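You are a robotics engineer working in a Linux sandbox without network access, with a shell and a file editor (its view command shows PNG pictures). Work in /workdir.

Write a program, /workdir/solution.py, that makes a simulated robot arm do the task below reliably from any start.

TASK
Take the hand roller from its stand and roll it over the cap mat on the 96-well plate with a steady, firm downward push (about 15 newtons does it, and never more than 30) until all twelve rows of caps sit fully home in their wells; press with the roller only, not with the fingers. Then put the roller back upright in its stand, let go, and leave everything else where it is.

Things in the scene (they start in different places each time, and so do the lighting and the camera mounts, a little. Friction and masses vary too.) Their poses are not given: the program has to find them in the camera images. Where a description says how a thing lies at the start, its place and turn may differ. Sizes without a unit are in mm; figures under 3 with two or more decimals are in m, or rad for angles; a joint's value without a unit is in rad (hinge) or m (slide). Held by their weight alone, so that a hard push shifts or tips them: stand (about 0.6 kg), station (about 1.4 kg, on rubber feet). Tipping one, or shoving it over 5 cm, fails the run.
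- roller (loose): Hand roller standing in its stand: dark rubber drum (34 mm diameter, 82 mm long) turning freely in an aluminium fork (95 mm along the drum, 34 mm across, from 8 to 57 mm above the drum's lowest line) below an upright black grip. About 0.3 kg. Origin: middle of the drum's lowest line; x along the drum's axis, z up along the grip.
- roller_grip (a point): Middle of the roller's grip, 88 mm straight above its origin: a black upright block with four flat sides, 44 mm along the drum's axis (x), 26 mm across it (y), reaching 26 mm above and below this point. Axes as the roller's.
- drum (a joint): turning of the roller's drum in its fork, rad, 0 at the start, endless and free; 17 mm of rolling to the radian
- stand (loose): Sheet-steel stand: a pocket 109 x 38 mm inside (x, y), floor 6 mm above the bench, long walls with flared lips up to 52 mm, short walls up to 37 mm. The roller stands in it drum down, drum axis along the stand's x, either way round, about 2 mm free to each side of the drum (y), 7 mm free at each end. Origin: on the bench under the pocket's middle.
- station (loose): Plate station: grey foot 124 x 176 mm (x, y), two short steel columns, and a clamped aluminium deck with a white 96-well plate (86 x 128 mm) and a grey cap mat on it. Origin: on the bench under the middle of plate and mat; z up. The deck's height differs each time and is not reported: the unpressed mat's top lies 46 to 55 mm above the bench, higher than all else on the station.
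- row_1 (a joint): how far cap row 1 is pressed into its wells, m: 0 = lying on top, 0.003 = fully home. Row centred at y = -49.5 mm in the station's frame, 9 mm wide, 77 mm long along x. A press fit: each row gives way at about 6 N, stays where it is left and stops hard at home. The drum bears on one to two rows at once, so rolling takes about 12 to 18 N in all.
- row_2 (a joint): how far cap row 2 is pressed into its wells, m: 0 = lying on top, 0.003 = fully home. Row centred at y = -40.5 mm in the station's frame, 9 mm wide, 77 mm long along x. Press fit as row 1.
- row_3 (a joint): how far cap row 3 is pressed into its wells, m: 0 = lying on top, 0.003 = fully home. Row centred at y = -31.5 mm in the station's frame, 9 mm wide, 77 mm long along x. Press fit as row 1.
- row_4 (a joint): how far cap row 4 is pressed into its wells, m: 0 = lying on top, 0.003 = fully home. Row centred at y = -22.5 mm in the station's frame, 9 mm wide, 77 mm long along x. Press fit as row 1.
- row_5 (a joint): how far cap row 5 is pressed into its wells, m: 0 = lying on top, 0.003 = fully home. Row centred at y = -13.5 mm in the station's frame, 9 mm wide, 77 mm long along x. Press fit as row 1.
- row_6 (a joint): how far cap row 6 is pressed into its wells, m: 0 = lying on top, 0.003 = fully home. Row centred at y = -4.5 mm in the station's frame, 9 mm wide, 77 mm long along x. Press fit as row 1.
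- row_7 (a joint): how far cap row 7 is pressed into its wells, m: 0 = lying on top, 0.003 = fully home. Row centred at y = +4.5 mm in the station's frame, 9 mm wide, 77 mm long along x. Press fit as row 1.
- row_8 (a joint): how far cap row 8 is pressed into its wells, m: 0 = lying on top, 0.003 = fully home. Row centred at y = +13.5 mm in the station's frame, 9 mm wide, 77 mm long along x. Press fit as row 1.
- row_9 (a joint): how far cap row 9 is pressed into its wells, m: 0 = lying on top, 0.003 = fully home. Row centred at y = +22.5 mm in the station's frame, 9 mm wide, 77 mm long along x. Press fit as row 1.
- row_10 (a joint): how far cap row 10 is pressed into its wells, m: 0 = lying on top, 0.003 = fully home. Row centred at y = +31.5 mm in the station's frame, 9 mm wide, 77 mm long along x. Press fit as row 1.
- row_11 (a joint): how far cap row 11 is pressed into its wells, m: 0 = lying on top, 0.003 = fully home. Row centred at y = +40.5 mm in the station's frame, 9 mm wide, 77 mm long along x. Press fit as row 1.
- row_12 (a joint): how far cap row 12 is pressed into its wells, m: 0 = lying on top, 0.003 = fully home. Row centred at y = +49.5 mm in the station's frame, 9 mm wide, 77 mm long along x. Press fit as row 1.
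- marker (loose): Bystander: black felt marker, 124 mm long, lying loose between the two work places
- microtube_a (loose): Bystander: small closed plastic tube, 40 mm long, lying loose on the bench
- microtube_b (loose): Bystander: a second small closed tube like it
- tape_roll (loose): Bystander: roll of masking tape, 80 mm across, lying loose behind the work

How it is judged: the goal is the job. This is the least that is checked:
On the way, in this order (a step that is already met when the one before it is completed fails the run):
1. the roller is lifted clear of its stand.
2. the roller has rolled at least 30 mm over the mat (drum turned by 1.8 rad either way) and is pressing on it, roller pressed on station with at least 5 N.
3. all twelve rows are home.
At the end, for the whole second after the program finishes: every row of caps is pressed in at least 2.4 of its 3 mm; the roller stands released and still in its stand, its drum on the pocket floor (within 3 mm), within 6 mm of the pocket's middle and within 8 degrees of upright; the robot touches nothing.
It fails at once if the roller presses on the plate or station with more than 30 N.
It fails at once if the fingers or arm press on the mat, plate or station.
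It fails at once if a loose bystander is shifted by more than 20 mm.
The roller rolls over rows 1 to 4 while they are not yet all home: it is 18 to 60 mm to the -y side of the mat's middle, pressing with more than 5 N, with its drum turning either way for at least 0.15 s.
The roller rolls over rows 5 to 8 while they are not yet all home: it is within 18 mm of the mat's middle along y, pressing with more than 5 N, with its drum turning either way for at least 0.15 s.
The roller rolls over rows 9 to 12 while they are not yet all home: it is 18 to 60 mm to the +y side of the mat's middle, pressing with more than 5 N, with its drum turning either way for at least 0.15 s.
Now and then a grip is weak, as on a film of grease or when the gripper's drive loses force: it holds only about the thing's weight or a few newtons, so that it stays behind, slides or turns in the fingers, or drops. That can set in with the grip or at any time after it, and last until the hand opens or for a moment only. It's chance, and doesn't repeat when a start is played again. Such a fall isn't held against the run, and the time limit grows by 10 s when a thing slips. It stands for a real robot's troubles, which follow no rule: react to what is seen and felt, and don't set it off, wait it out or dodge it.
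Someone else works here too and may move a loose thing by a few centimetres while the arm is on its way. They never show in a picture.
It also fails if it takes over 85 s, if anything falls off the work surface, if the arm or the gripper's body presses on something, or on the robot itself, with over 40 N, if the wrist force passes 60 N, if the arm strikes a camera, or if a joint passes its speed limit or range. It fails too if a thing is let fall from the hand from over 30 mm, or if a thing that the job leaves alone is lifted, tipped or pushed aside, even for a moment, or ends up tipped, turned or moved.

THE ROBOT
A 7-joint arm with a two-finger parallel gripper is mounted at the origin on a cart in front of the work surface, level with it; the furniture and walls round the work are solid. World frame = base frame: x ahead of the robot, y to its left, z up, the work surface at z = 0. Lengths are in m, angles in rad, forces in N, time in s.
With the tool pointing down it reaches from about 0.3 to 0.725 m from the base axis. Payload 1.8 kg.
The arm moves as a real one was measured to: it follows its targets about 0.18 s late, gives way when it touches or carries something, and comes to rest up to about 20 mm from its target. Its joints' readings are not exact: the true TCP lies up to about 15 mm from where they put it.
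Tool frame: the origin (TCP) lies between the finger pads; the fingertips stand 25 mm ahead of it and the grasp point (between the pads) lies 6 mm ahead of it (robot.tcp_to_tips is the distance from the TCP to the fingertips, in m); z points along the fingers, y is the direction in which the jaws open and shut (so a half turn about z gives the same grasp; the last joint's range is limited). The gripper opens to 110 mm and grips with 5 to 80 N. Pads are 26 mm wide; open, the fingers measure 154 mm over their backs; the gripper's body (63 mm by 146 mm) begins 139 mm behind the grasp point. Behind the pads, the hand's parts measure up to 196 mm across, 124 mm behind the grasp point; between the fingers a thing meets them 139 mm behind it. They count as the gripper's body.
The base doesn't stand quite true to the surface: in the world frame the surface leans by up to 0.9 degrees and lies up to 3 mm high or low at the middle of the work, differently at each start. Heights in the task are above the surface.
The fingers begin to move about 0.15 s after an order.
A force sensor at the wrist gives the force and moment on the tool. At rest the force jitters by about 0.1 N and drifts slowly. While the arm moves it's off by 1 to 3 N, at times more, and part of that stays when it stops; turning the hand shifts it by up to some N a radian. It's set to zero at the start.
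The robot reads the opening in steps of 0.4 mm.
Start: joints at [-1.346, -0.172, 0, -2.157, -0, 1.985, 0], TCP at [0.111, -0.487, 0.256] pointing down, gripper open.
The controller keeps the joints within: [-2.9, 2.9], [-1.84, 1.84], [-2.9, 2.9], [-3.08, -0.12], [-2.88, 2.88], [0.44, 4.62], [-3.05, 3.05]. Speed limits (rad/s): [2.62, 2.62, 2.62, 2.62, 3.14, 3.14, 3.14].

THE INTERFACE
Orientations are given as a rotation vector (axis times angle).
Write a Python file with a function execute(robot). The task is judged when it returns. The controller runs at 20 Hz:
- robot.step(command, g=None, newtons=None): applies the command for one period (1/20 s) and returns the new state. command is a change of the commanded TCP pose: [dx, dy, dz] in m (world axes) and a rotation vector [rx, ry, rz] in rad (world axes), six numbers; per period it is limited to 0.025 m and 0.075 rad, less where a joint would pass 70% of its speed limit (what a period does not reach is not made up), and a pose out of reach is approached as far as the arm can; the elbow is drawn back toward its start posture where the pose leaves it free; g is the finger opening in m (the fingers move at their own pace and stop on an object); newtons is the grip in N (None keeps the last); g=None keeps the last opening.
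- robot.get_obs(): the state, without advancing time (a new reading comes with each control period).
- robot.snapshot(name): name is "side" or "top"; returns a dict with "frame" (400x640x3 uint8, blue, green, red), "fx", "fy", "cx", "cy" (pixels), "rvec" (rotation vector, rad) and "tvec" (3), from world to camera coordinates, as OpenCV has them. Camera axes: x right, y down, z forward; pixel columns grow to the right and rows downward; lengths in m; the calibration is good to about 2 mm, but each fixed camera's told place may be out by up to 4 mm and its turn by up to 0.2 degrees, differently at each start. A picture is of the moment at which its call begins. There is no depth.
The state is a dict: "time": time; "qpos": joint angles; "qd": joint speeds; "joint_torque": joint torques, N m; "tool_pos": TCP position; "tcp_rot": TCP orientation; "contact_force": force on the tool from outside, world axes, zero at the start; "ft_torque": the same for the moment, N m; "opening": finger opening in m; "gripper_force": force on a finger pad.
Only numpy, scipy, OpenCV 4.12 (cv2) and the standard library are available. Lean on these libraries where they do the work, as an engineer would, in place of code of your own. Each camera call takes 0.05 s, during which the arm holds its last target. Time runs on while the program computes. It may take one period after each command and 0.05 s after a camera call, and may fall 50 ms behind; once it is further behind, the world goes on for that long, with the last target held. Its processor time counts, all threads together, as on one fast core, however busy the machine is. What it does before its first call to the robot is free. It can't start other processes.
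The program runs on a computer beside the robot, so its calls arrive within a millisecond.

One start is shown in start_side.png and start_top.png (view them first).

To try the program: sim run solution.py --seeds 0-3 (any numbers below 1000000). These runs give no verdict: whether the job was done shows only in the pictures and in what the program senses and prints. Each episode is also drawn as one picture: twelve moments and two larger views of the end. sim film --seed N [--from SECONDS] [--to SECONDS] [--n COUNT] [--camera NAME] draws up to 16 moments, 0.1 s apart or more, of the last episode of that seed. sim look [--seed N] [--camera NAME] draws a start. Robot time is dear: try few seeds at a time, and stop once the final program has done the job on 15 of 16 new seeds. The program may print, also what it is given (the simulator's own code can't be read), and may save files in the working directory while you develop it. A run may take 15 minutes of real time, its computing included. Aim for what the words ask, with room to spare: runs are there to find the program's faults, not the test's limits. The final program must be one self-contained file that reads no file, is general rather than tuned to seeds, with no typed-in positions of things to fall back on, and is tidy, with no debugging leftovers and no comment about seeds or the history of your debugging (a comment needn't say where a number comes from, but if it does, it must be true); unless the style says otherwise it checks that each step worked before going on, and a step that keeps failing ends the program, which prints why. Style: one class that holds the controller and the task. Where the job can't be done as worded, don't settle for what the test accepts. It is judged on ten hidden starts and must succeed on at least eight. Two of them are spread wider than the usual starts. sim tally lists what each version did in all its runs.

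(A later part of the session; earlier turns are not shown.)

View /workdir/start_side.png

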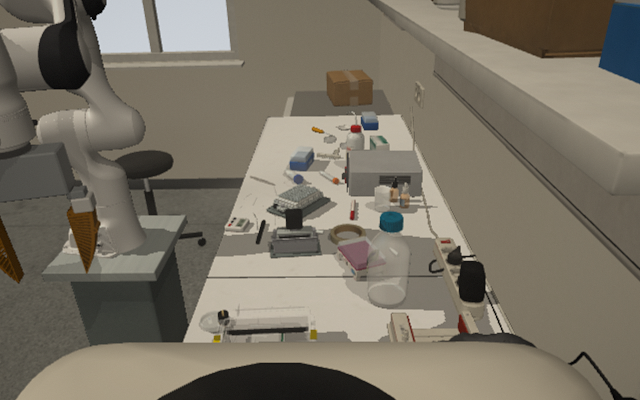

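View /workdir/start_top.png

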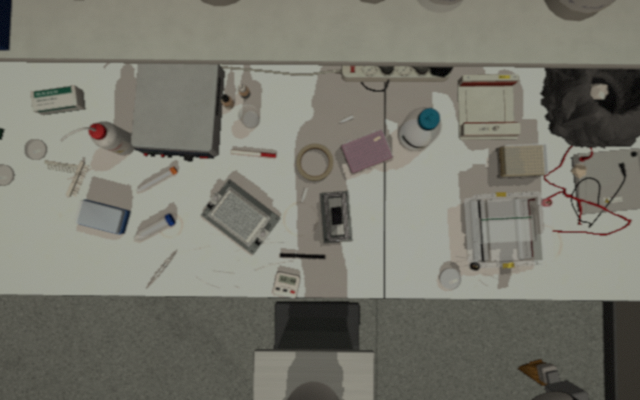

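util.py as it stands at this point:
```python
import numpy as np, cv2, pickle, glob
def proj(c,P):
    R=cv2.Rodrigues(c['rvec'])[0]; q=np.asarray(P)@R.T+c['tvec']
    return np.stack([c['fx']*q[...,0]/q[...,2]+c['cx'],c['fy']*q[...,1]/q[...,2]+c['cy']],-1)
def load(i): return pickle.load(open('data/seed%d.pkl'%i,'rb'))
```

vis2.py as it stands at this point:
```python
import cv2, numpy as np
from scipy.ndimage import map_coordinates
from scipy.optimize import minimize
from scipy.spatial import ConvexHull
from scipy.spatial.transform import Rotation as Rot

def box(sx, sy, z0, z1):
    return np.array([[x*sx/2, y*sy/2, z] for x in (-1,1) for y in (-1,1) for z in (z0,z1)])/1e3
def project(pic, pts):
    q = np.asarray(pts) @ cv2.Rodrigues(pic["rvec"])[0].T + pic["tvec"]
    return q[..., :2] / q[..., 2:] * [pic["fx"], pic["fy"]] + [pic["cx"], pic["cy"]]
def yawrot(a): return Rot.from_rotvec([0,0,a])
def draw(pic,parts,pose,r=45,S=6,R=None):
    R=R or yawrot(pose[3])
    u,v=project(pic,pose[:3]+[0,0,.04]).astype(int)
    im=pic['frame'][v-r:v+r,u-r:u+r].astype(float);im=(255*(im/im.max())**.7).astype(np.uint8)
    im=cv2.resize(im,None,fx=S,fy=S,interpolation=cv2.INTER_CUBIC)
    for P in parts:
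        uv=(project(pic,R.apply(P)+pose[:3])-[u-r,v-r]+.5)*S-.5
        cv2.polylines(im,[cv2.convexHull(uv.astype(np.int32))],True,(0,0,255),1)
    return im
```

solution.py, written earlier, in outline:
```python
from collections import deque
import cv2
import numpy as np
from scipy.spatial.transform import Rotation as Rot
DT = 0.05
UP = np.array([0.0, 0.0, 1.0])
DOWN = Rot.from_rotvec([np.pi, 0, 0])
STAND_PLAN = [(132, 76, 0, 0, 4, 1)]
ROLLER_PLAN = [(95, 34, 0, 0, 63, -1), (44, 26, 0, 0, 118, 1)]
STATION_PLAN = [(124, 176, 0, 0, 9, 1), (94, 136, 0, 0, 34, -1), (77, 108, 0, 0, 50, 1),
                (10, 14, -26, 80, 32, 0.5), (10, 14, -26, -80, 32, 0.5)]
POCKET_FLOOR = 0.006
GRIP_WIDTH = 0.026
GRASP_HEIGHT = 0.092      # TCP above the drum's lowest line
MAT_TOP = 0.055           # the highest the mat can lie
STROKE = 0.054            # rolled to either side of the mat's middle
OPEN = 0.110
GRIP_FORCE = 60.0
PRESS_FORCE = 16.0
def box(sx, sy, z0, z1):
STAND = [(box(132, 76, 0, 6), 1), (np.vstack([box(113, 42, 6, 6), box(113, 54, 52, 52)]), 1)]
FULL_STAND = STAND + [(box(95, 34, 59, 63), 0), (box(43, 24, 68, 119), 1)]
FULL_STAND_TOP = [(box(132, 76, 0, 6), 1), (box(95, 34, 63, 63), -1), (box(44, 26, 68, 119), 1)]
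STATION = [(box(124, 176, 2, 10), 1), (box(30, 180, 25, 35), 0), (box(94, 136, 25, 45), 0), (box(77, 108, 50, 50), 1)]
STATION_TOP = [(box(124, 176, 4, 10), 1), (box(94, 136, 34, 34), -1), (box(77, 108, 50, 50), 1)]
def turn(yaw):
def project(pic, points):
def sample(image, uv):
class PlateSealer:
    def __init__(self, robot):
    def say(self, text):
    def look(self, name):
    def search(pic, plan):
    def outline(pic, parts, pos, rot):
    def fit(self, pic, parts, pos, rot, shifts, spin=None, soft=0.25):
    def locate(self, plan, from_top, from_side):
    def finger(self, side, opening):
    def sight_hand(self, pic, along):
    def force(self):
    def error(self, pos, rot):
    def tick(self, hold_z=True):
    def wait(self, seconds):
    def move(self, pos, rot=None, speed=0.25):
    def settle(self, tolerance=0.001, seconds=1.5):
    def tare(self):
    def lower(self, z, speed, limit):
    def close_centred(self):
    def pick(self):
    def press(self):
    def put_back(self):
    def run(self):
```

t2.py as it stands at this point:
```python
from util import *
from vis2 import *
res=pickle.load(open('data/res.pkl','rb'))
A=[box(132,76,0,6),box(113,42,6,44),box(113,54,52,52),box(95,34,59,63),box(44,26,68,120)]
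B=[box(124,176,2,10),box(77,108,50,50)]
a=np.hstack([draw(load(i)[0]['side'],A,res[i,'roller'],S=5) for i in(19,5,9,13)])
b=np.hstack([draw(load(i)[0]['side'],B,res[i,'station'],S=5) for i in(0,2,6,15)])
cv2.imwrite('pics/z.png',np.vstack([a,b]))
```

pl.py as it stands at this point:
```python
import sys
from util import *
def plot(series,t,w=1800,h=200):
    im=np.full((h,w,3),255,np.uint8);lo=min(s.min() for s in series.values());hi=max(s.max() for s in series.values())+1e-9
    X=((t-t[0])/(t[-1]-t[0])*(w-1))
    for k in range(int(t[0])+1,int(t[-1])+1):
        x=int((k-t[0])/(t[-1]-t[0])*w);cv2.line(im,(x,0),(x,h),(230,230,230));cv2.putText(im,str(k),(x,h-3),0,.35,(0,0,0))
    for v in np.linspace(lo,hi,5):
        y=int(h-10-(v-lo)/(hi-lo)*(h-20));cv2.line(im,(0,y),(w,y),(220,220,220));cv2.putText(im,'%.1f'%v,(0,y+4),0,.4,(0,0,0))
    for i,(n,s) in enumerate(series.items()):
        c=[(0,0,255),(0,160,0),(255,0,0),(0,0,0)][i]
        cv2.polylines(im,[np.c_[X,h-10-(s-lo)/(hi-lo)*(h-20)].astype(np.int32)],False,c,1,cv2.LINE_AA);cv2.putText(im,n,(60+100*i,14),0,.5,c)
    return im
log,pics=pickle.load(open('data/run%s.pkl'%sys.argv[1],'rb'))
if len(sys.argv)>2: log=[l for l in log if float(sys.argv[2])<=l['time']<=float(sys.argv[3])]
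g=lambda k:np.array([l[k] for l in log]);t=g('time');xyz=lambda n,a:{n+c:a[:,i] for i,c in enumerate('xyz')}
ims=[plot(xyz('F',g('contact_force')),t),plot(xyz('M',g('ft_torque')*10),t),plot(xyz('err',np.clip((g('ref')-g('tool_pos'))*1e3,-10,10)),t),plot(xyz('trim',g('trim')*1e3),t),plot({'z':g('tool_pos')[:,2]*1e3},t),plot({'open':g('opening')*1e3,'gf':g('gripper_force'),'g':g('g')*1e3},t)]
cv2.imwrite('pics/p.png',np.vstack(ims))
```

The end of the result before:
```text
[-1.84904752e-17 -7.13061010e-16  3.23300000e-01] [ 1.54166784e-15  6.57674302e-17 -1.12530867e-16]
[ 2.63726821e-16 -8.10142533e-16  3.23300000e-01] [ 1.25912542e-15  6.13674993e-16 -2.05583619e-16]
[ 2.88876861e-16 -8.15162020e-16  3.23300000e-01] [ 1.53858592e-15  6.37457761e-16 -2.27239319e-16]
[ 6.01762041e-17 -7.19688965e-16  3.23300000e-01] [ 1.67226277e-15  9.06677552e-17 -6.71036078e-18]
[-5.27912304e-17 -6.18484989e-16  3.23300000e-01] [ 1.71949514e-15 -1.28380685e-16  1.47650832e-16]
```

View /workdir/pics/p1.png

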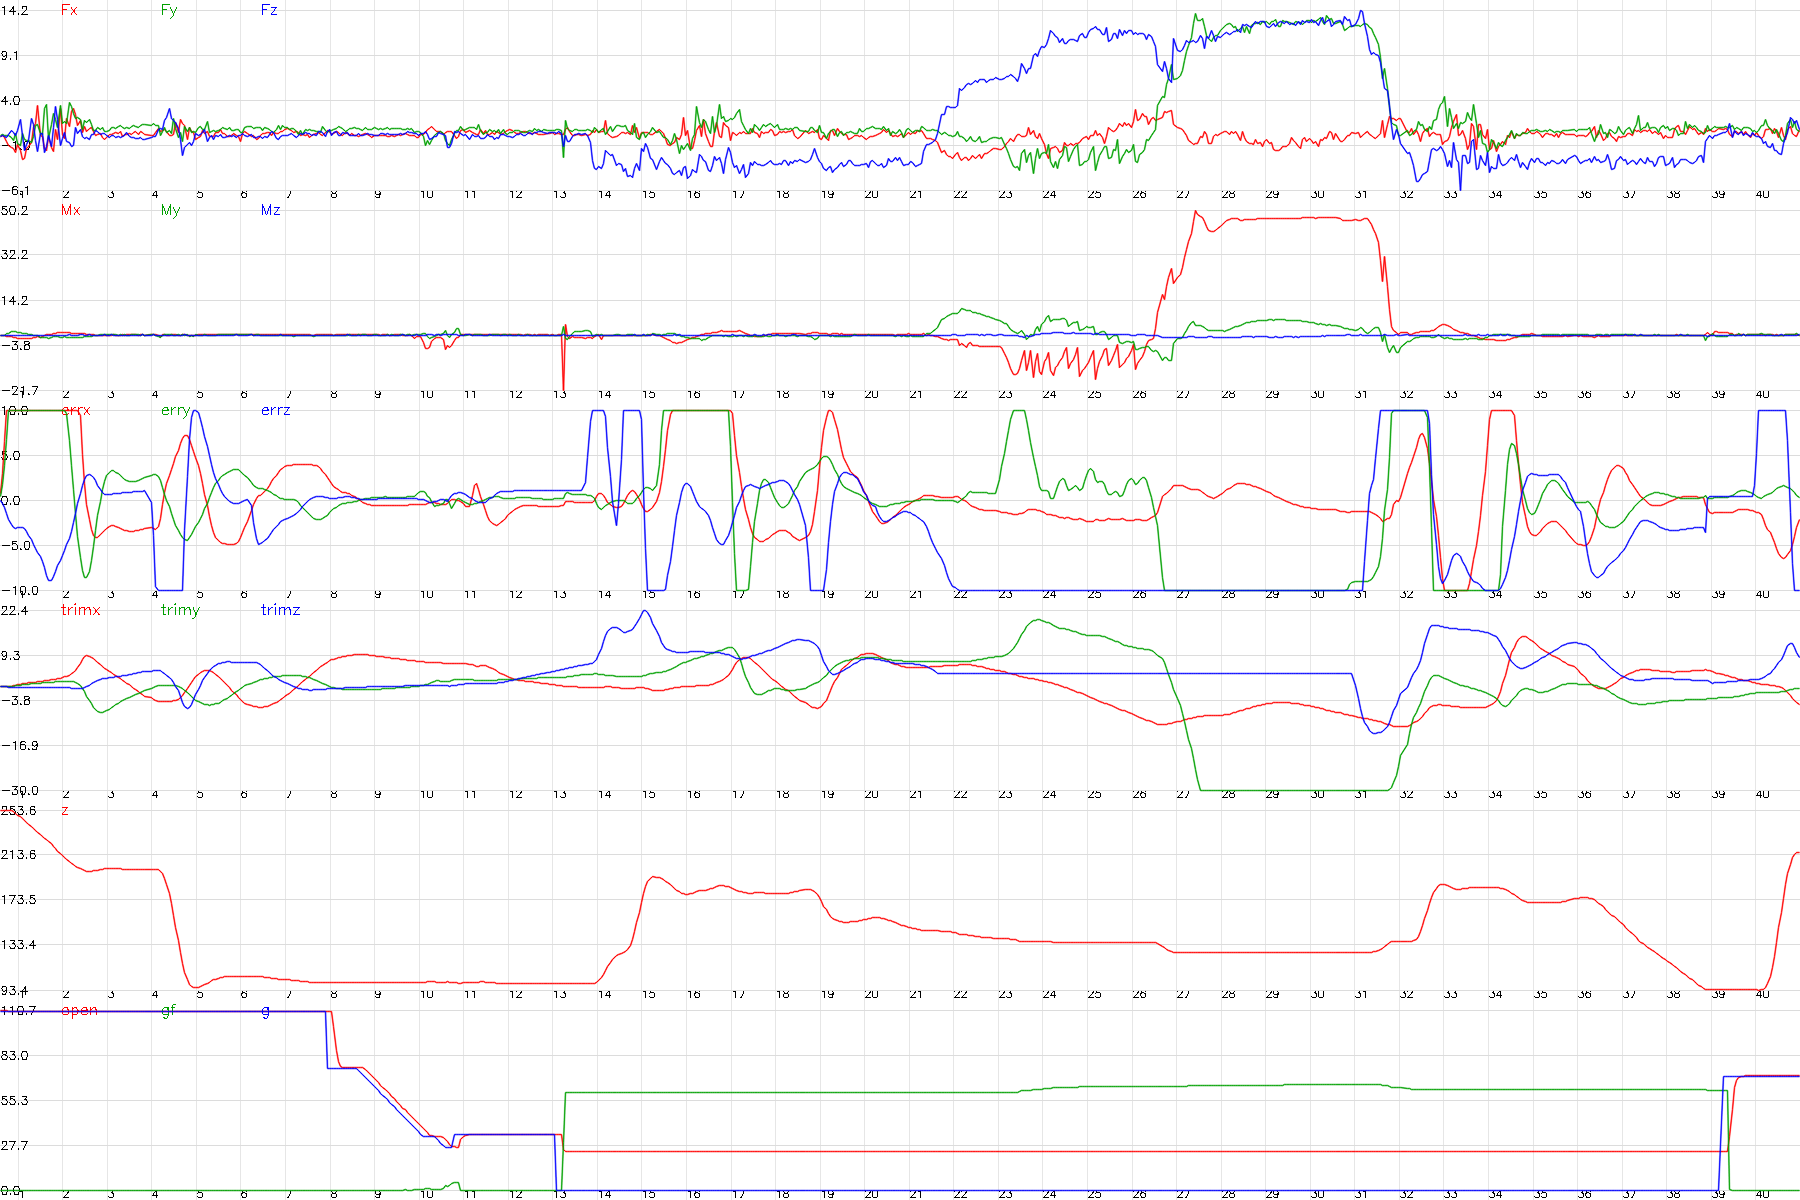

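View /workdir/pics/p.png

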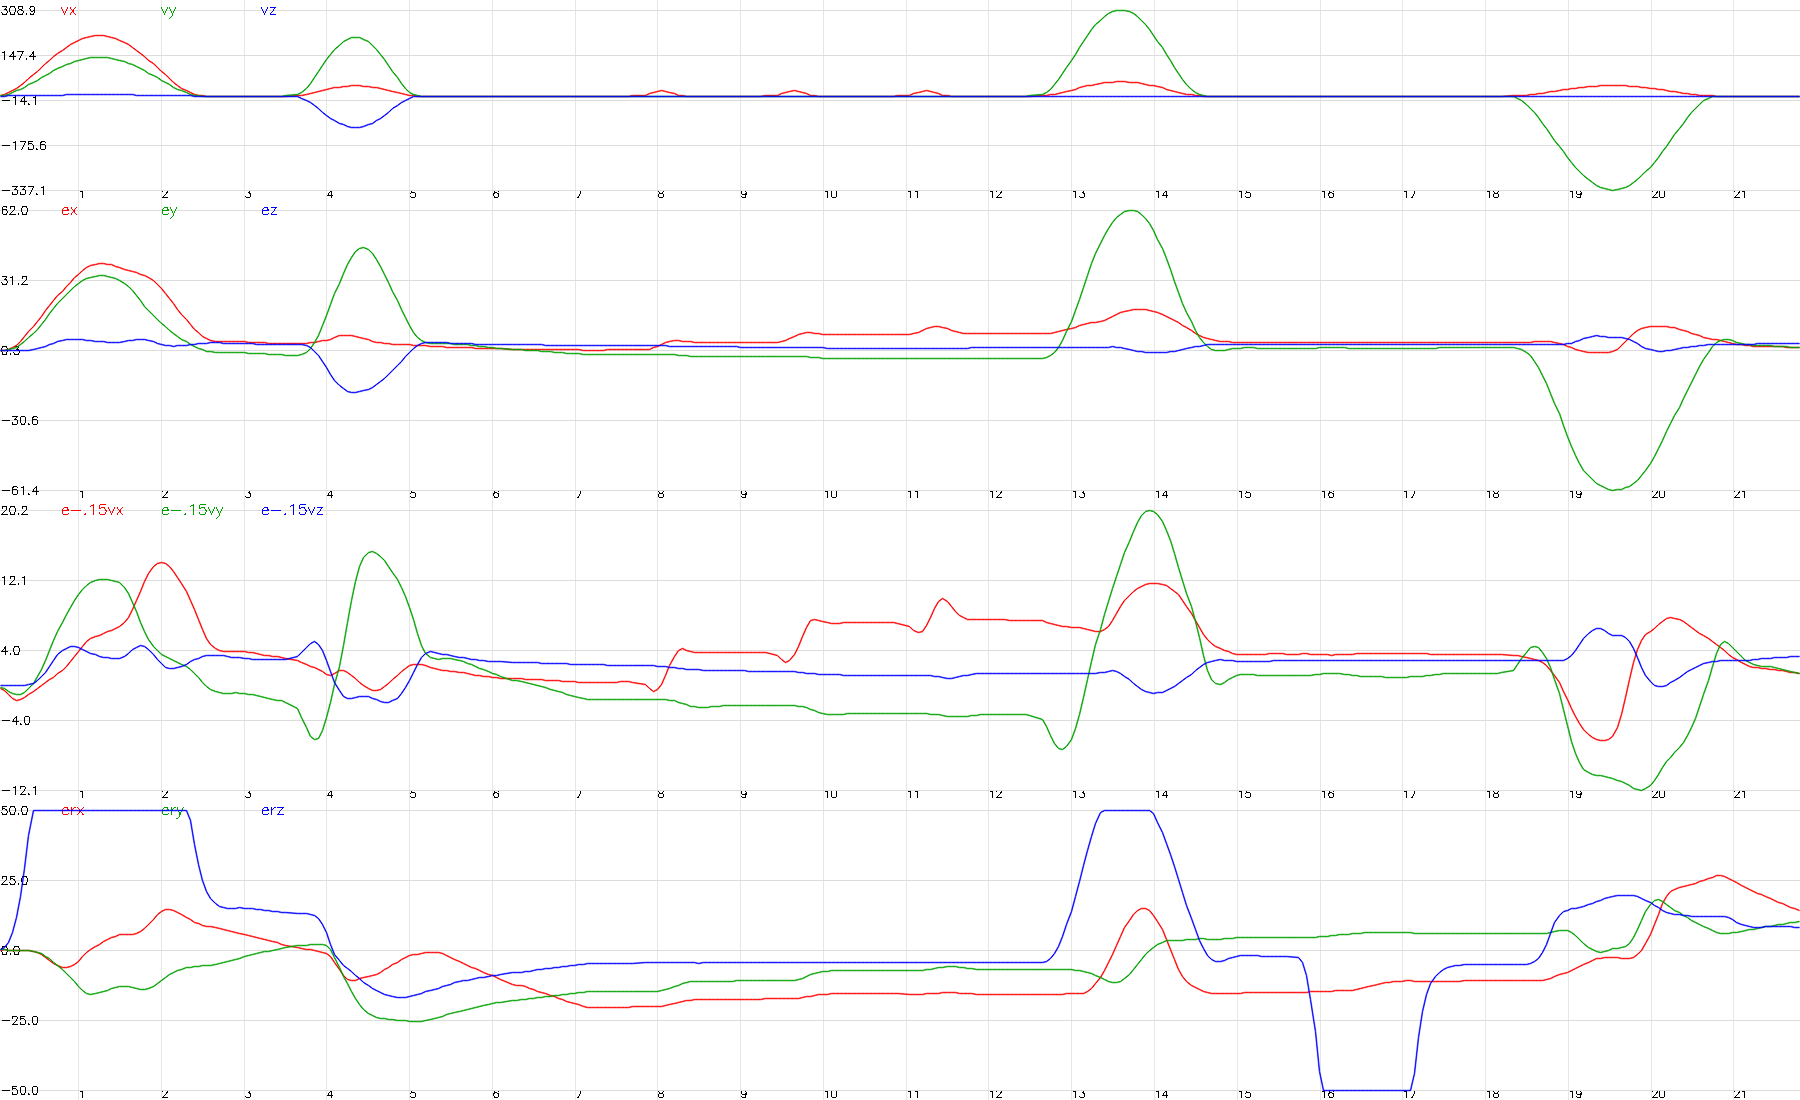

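```bash
cd /workdir; cat > t4.py <<'E'
from util import *
from solution import *
from vis2 import draw
exec(open('pl.py').read().split('log,pics=')[0])
drum=np.array([[x,17*np.cos(a),17+17*np.sin(a)] for x in(-41,41) for a in np.arange(0,6.28,.4)])/1e3
rows=[];pl=[]
for s in(0,1):
    log,pics=pickle.load(open('data/run%d.pkl'%s,'rb'));r=[]
    for n,o,c,fn,st,off in pics:
        if n=='side' and fn=='press' and len(r)<4:
            p,R=st['station'];Rh=Rot.from_rotvec(o['tcp_rot'])*DOWN
            d=R.inv().apply(Rh.apply(drum-[0,0,.092])+o['tool_pos']+off-p)
            print(o['time'],(d.mean(0)*1e3).round(1),(Rh*R.inv()).as_rotvec().round(3))
            r.append(draw(c,[STATION[0][0],STATION[-1][0],d],np.r_[p,0],R=R,S=5))
    rows.append(np.hstack(r))
    L=[l for l in log if 'press' in l['st'] and l['contact_force'][2]>2]
    y=np.array([R.inv().apply(l['tool_pos']+off-p) for l in L])*1e3;k=y[:,1].argmax()
    M=np.array([R.inv().apply(l['ft_torque']) for l in L])
    y=y[:k];M=M[:k];ok=y[:,1]>=np.maximum.accumulate(y[:,1])
    pl+= [plot({'z':y[ok,2],'Mx':M[ok,0]*3+y[0,2]},y[ok,1],h=250)]
cv2.imwrite('pics/z.png',np.vstack(rows+pl))
E
python3 t4.py
```

View /workdir/pics/z.png

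```text
19.9417 [  2.9 -49.6 103.7] [ 0.013 -0.007  0.003]
23.0917 [ -1.9 -53.7  64.5] [ 0.005  0.01  -0.   ]
24.3917 [ -1.3 -54.6  63.4] [-0.001  0.    -0.001]
28.0417 [ 1.9 58.9 57.5] [ 0.001 -0.011  0.002]
18.5917 [  4.6 -57.4 103. ] [-0.013 -0.004  0.004]
21.6417 [ -0.9 -53.8  69. ] [-0.002  0.008  0.   ]
22.9417 [  1.7 -54.5  62.5] [-0.    -0.007  0.   ]
26.5917 [ 2.  57.6 58. ] [ 0.007 -0.005  0.001]
```

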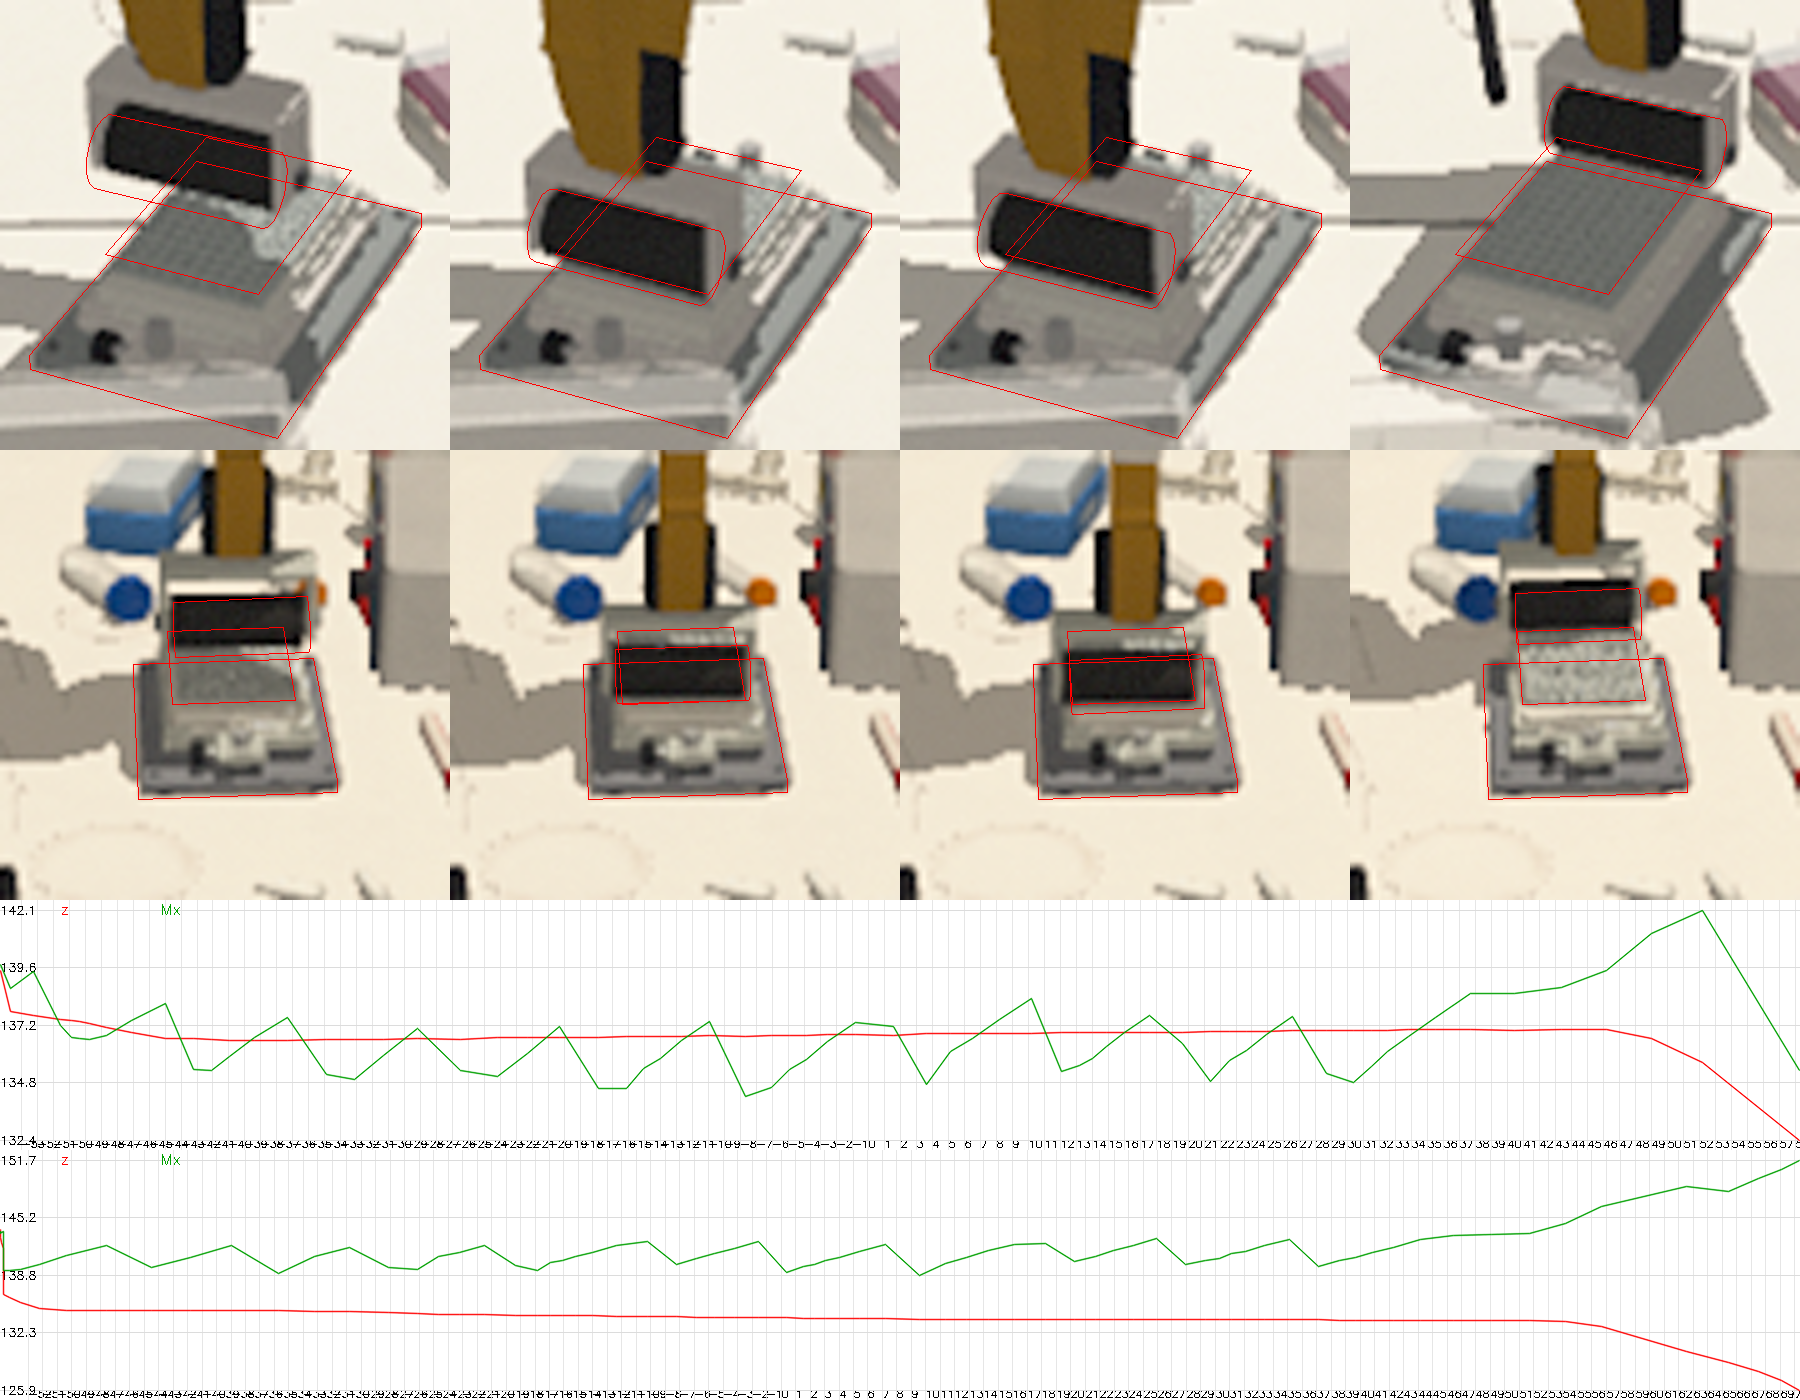

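```bash
cd /workdir; cat > ex2.py <<'E'
import numpy as np, pickle
from collections import deque
from scipy.spatial.transform import Rotation as Rot
def execute(robot):
    o=robot.get_obs();log=[]
    S=dict(p=o['tool_pos'].copy(),r=Rot.from_rotvec(o['tcp_rot']));sent=[S['p'].copy(),S['r']];past=deque([tuple(sent)]*5,maxlen=5);trim=np.zeros(6);G=[0,0]
    def tick():
        nonlocal o,trim
        past.append((S['p'].copy(),S['r']))
        e=np.mean([np.r_[p-o['tool_pos'],(r*Rot.from_rotvec(o['tcp_rot']).inv()).as_rotvec()] for p,r in(past[0],past[0],past[1])],0)
        pace=np.linalg.norm(past[-1][0]-past[0][0])/.02
        trim+=G[1]*e/(1+pace**2);u=trim+G[0]*e
        p,r=S['p']+u[:3],Rot.from_rotvec(u[3:])*S['r']
        o=robot.step(np.r_[p-sent[0],(r*sent[1].inv()).as_rotvec()]);sent[:]=p,r
        log.append(dict(o,e=e,u=u,ref=S['p'].copy()))
    def go(p,T,hold,R=None):
        p0,r0=S['p'].copy(),S['r'];dr=(R*r0.inv()).as_rotvec() if R else np.zeros(3);n=int(T*20)
        for k in range(1,n+int(hold*20)+1):
            s=(1-np.cos(np.pi*min(k/n,1)))/2;S['p']=p0+s*(np.array(p)-p0);S['r']=Rot.from_rotvec(dr*s)*r0;tick()
    go([.5,-.15,.30],3,.5,Rot.from_euler('x',np.pi))
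    for g in((.7,.1),(1.4,.15),(2.2,.2)):
        G[:]=g
        go([.5,.1,.30],1.5,1);go([.5,.1,.22],1,1);go([.504,.1,.22],.3,1);go([.504,.096,.222],.3,1);go([.5,-.15,.30],1.5,1)
    pickle.dump(log,open('data/ex2.pkl','wb'))
E
sim run ex2.py --seeds 2; cat > t5.py <<'E'
exec(open('pl.py').read().split('log,pics=')[0])
log=pickle.load(open('data/ex2.pkl','rb'))[65:]
g=lambda k:np.array([l[k] for l in log]);t=g('time');xyz=lambda n,a:{n+c:a[:,i] for i,c in enumerate('xyz')}
cv2.imwrite('pics/p.png',np.vstack([plot(xyz('v',np.gradient(g('ref'),axis=0)*2e4),t),plot(xyz('e',np.clip(g('e')*1e3,-8,8)),t,h=350),plot(xyz('er',g('e')[:,3:]*1e3),t,h=250),plot(xyz('u',g('u')*1e3),t),plot(xyz('F',g('contact_force')),t)]))
E
python3 t5.py
```

View /workdir/pics/p.png

```text
seed 2: ran (33.6 s)
  peaks (forces smoothed over 0.04 s; joint_speed as a share of its limit): {'wrist_N': 10.21, 'joint_speed': 0.48}
seed 2 drawn, picture: /workdir/pics/film_24_2.png
1 run
```

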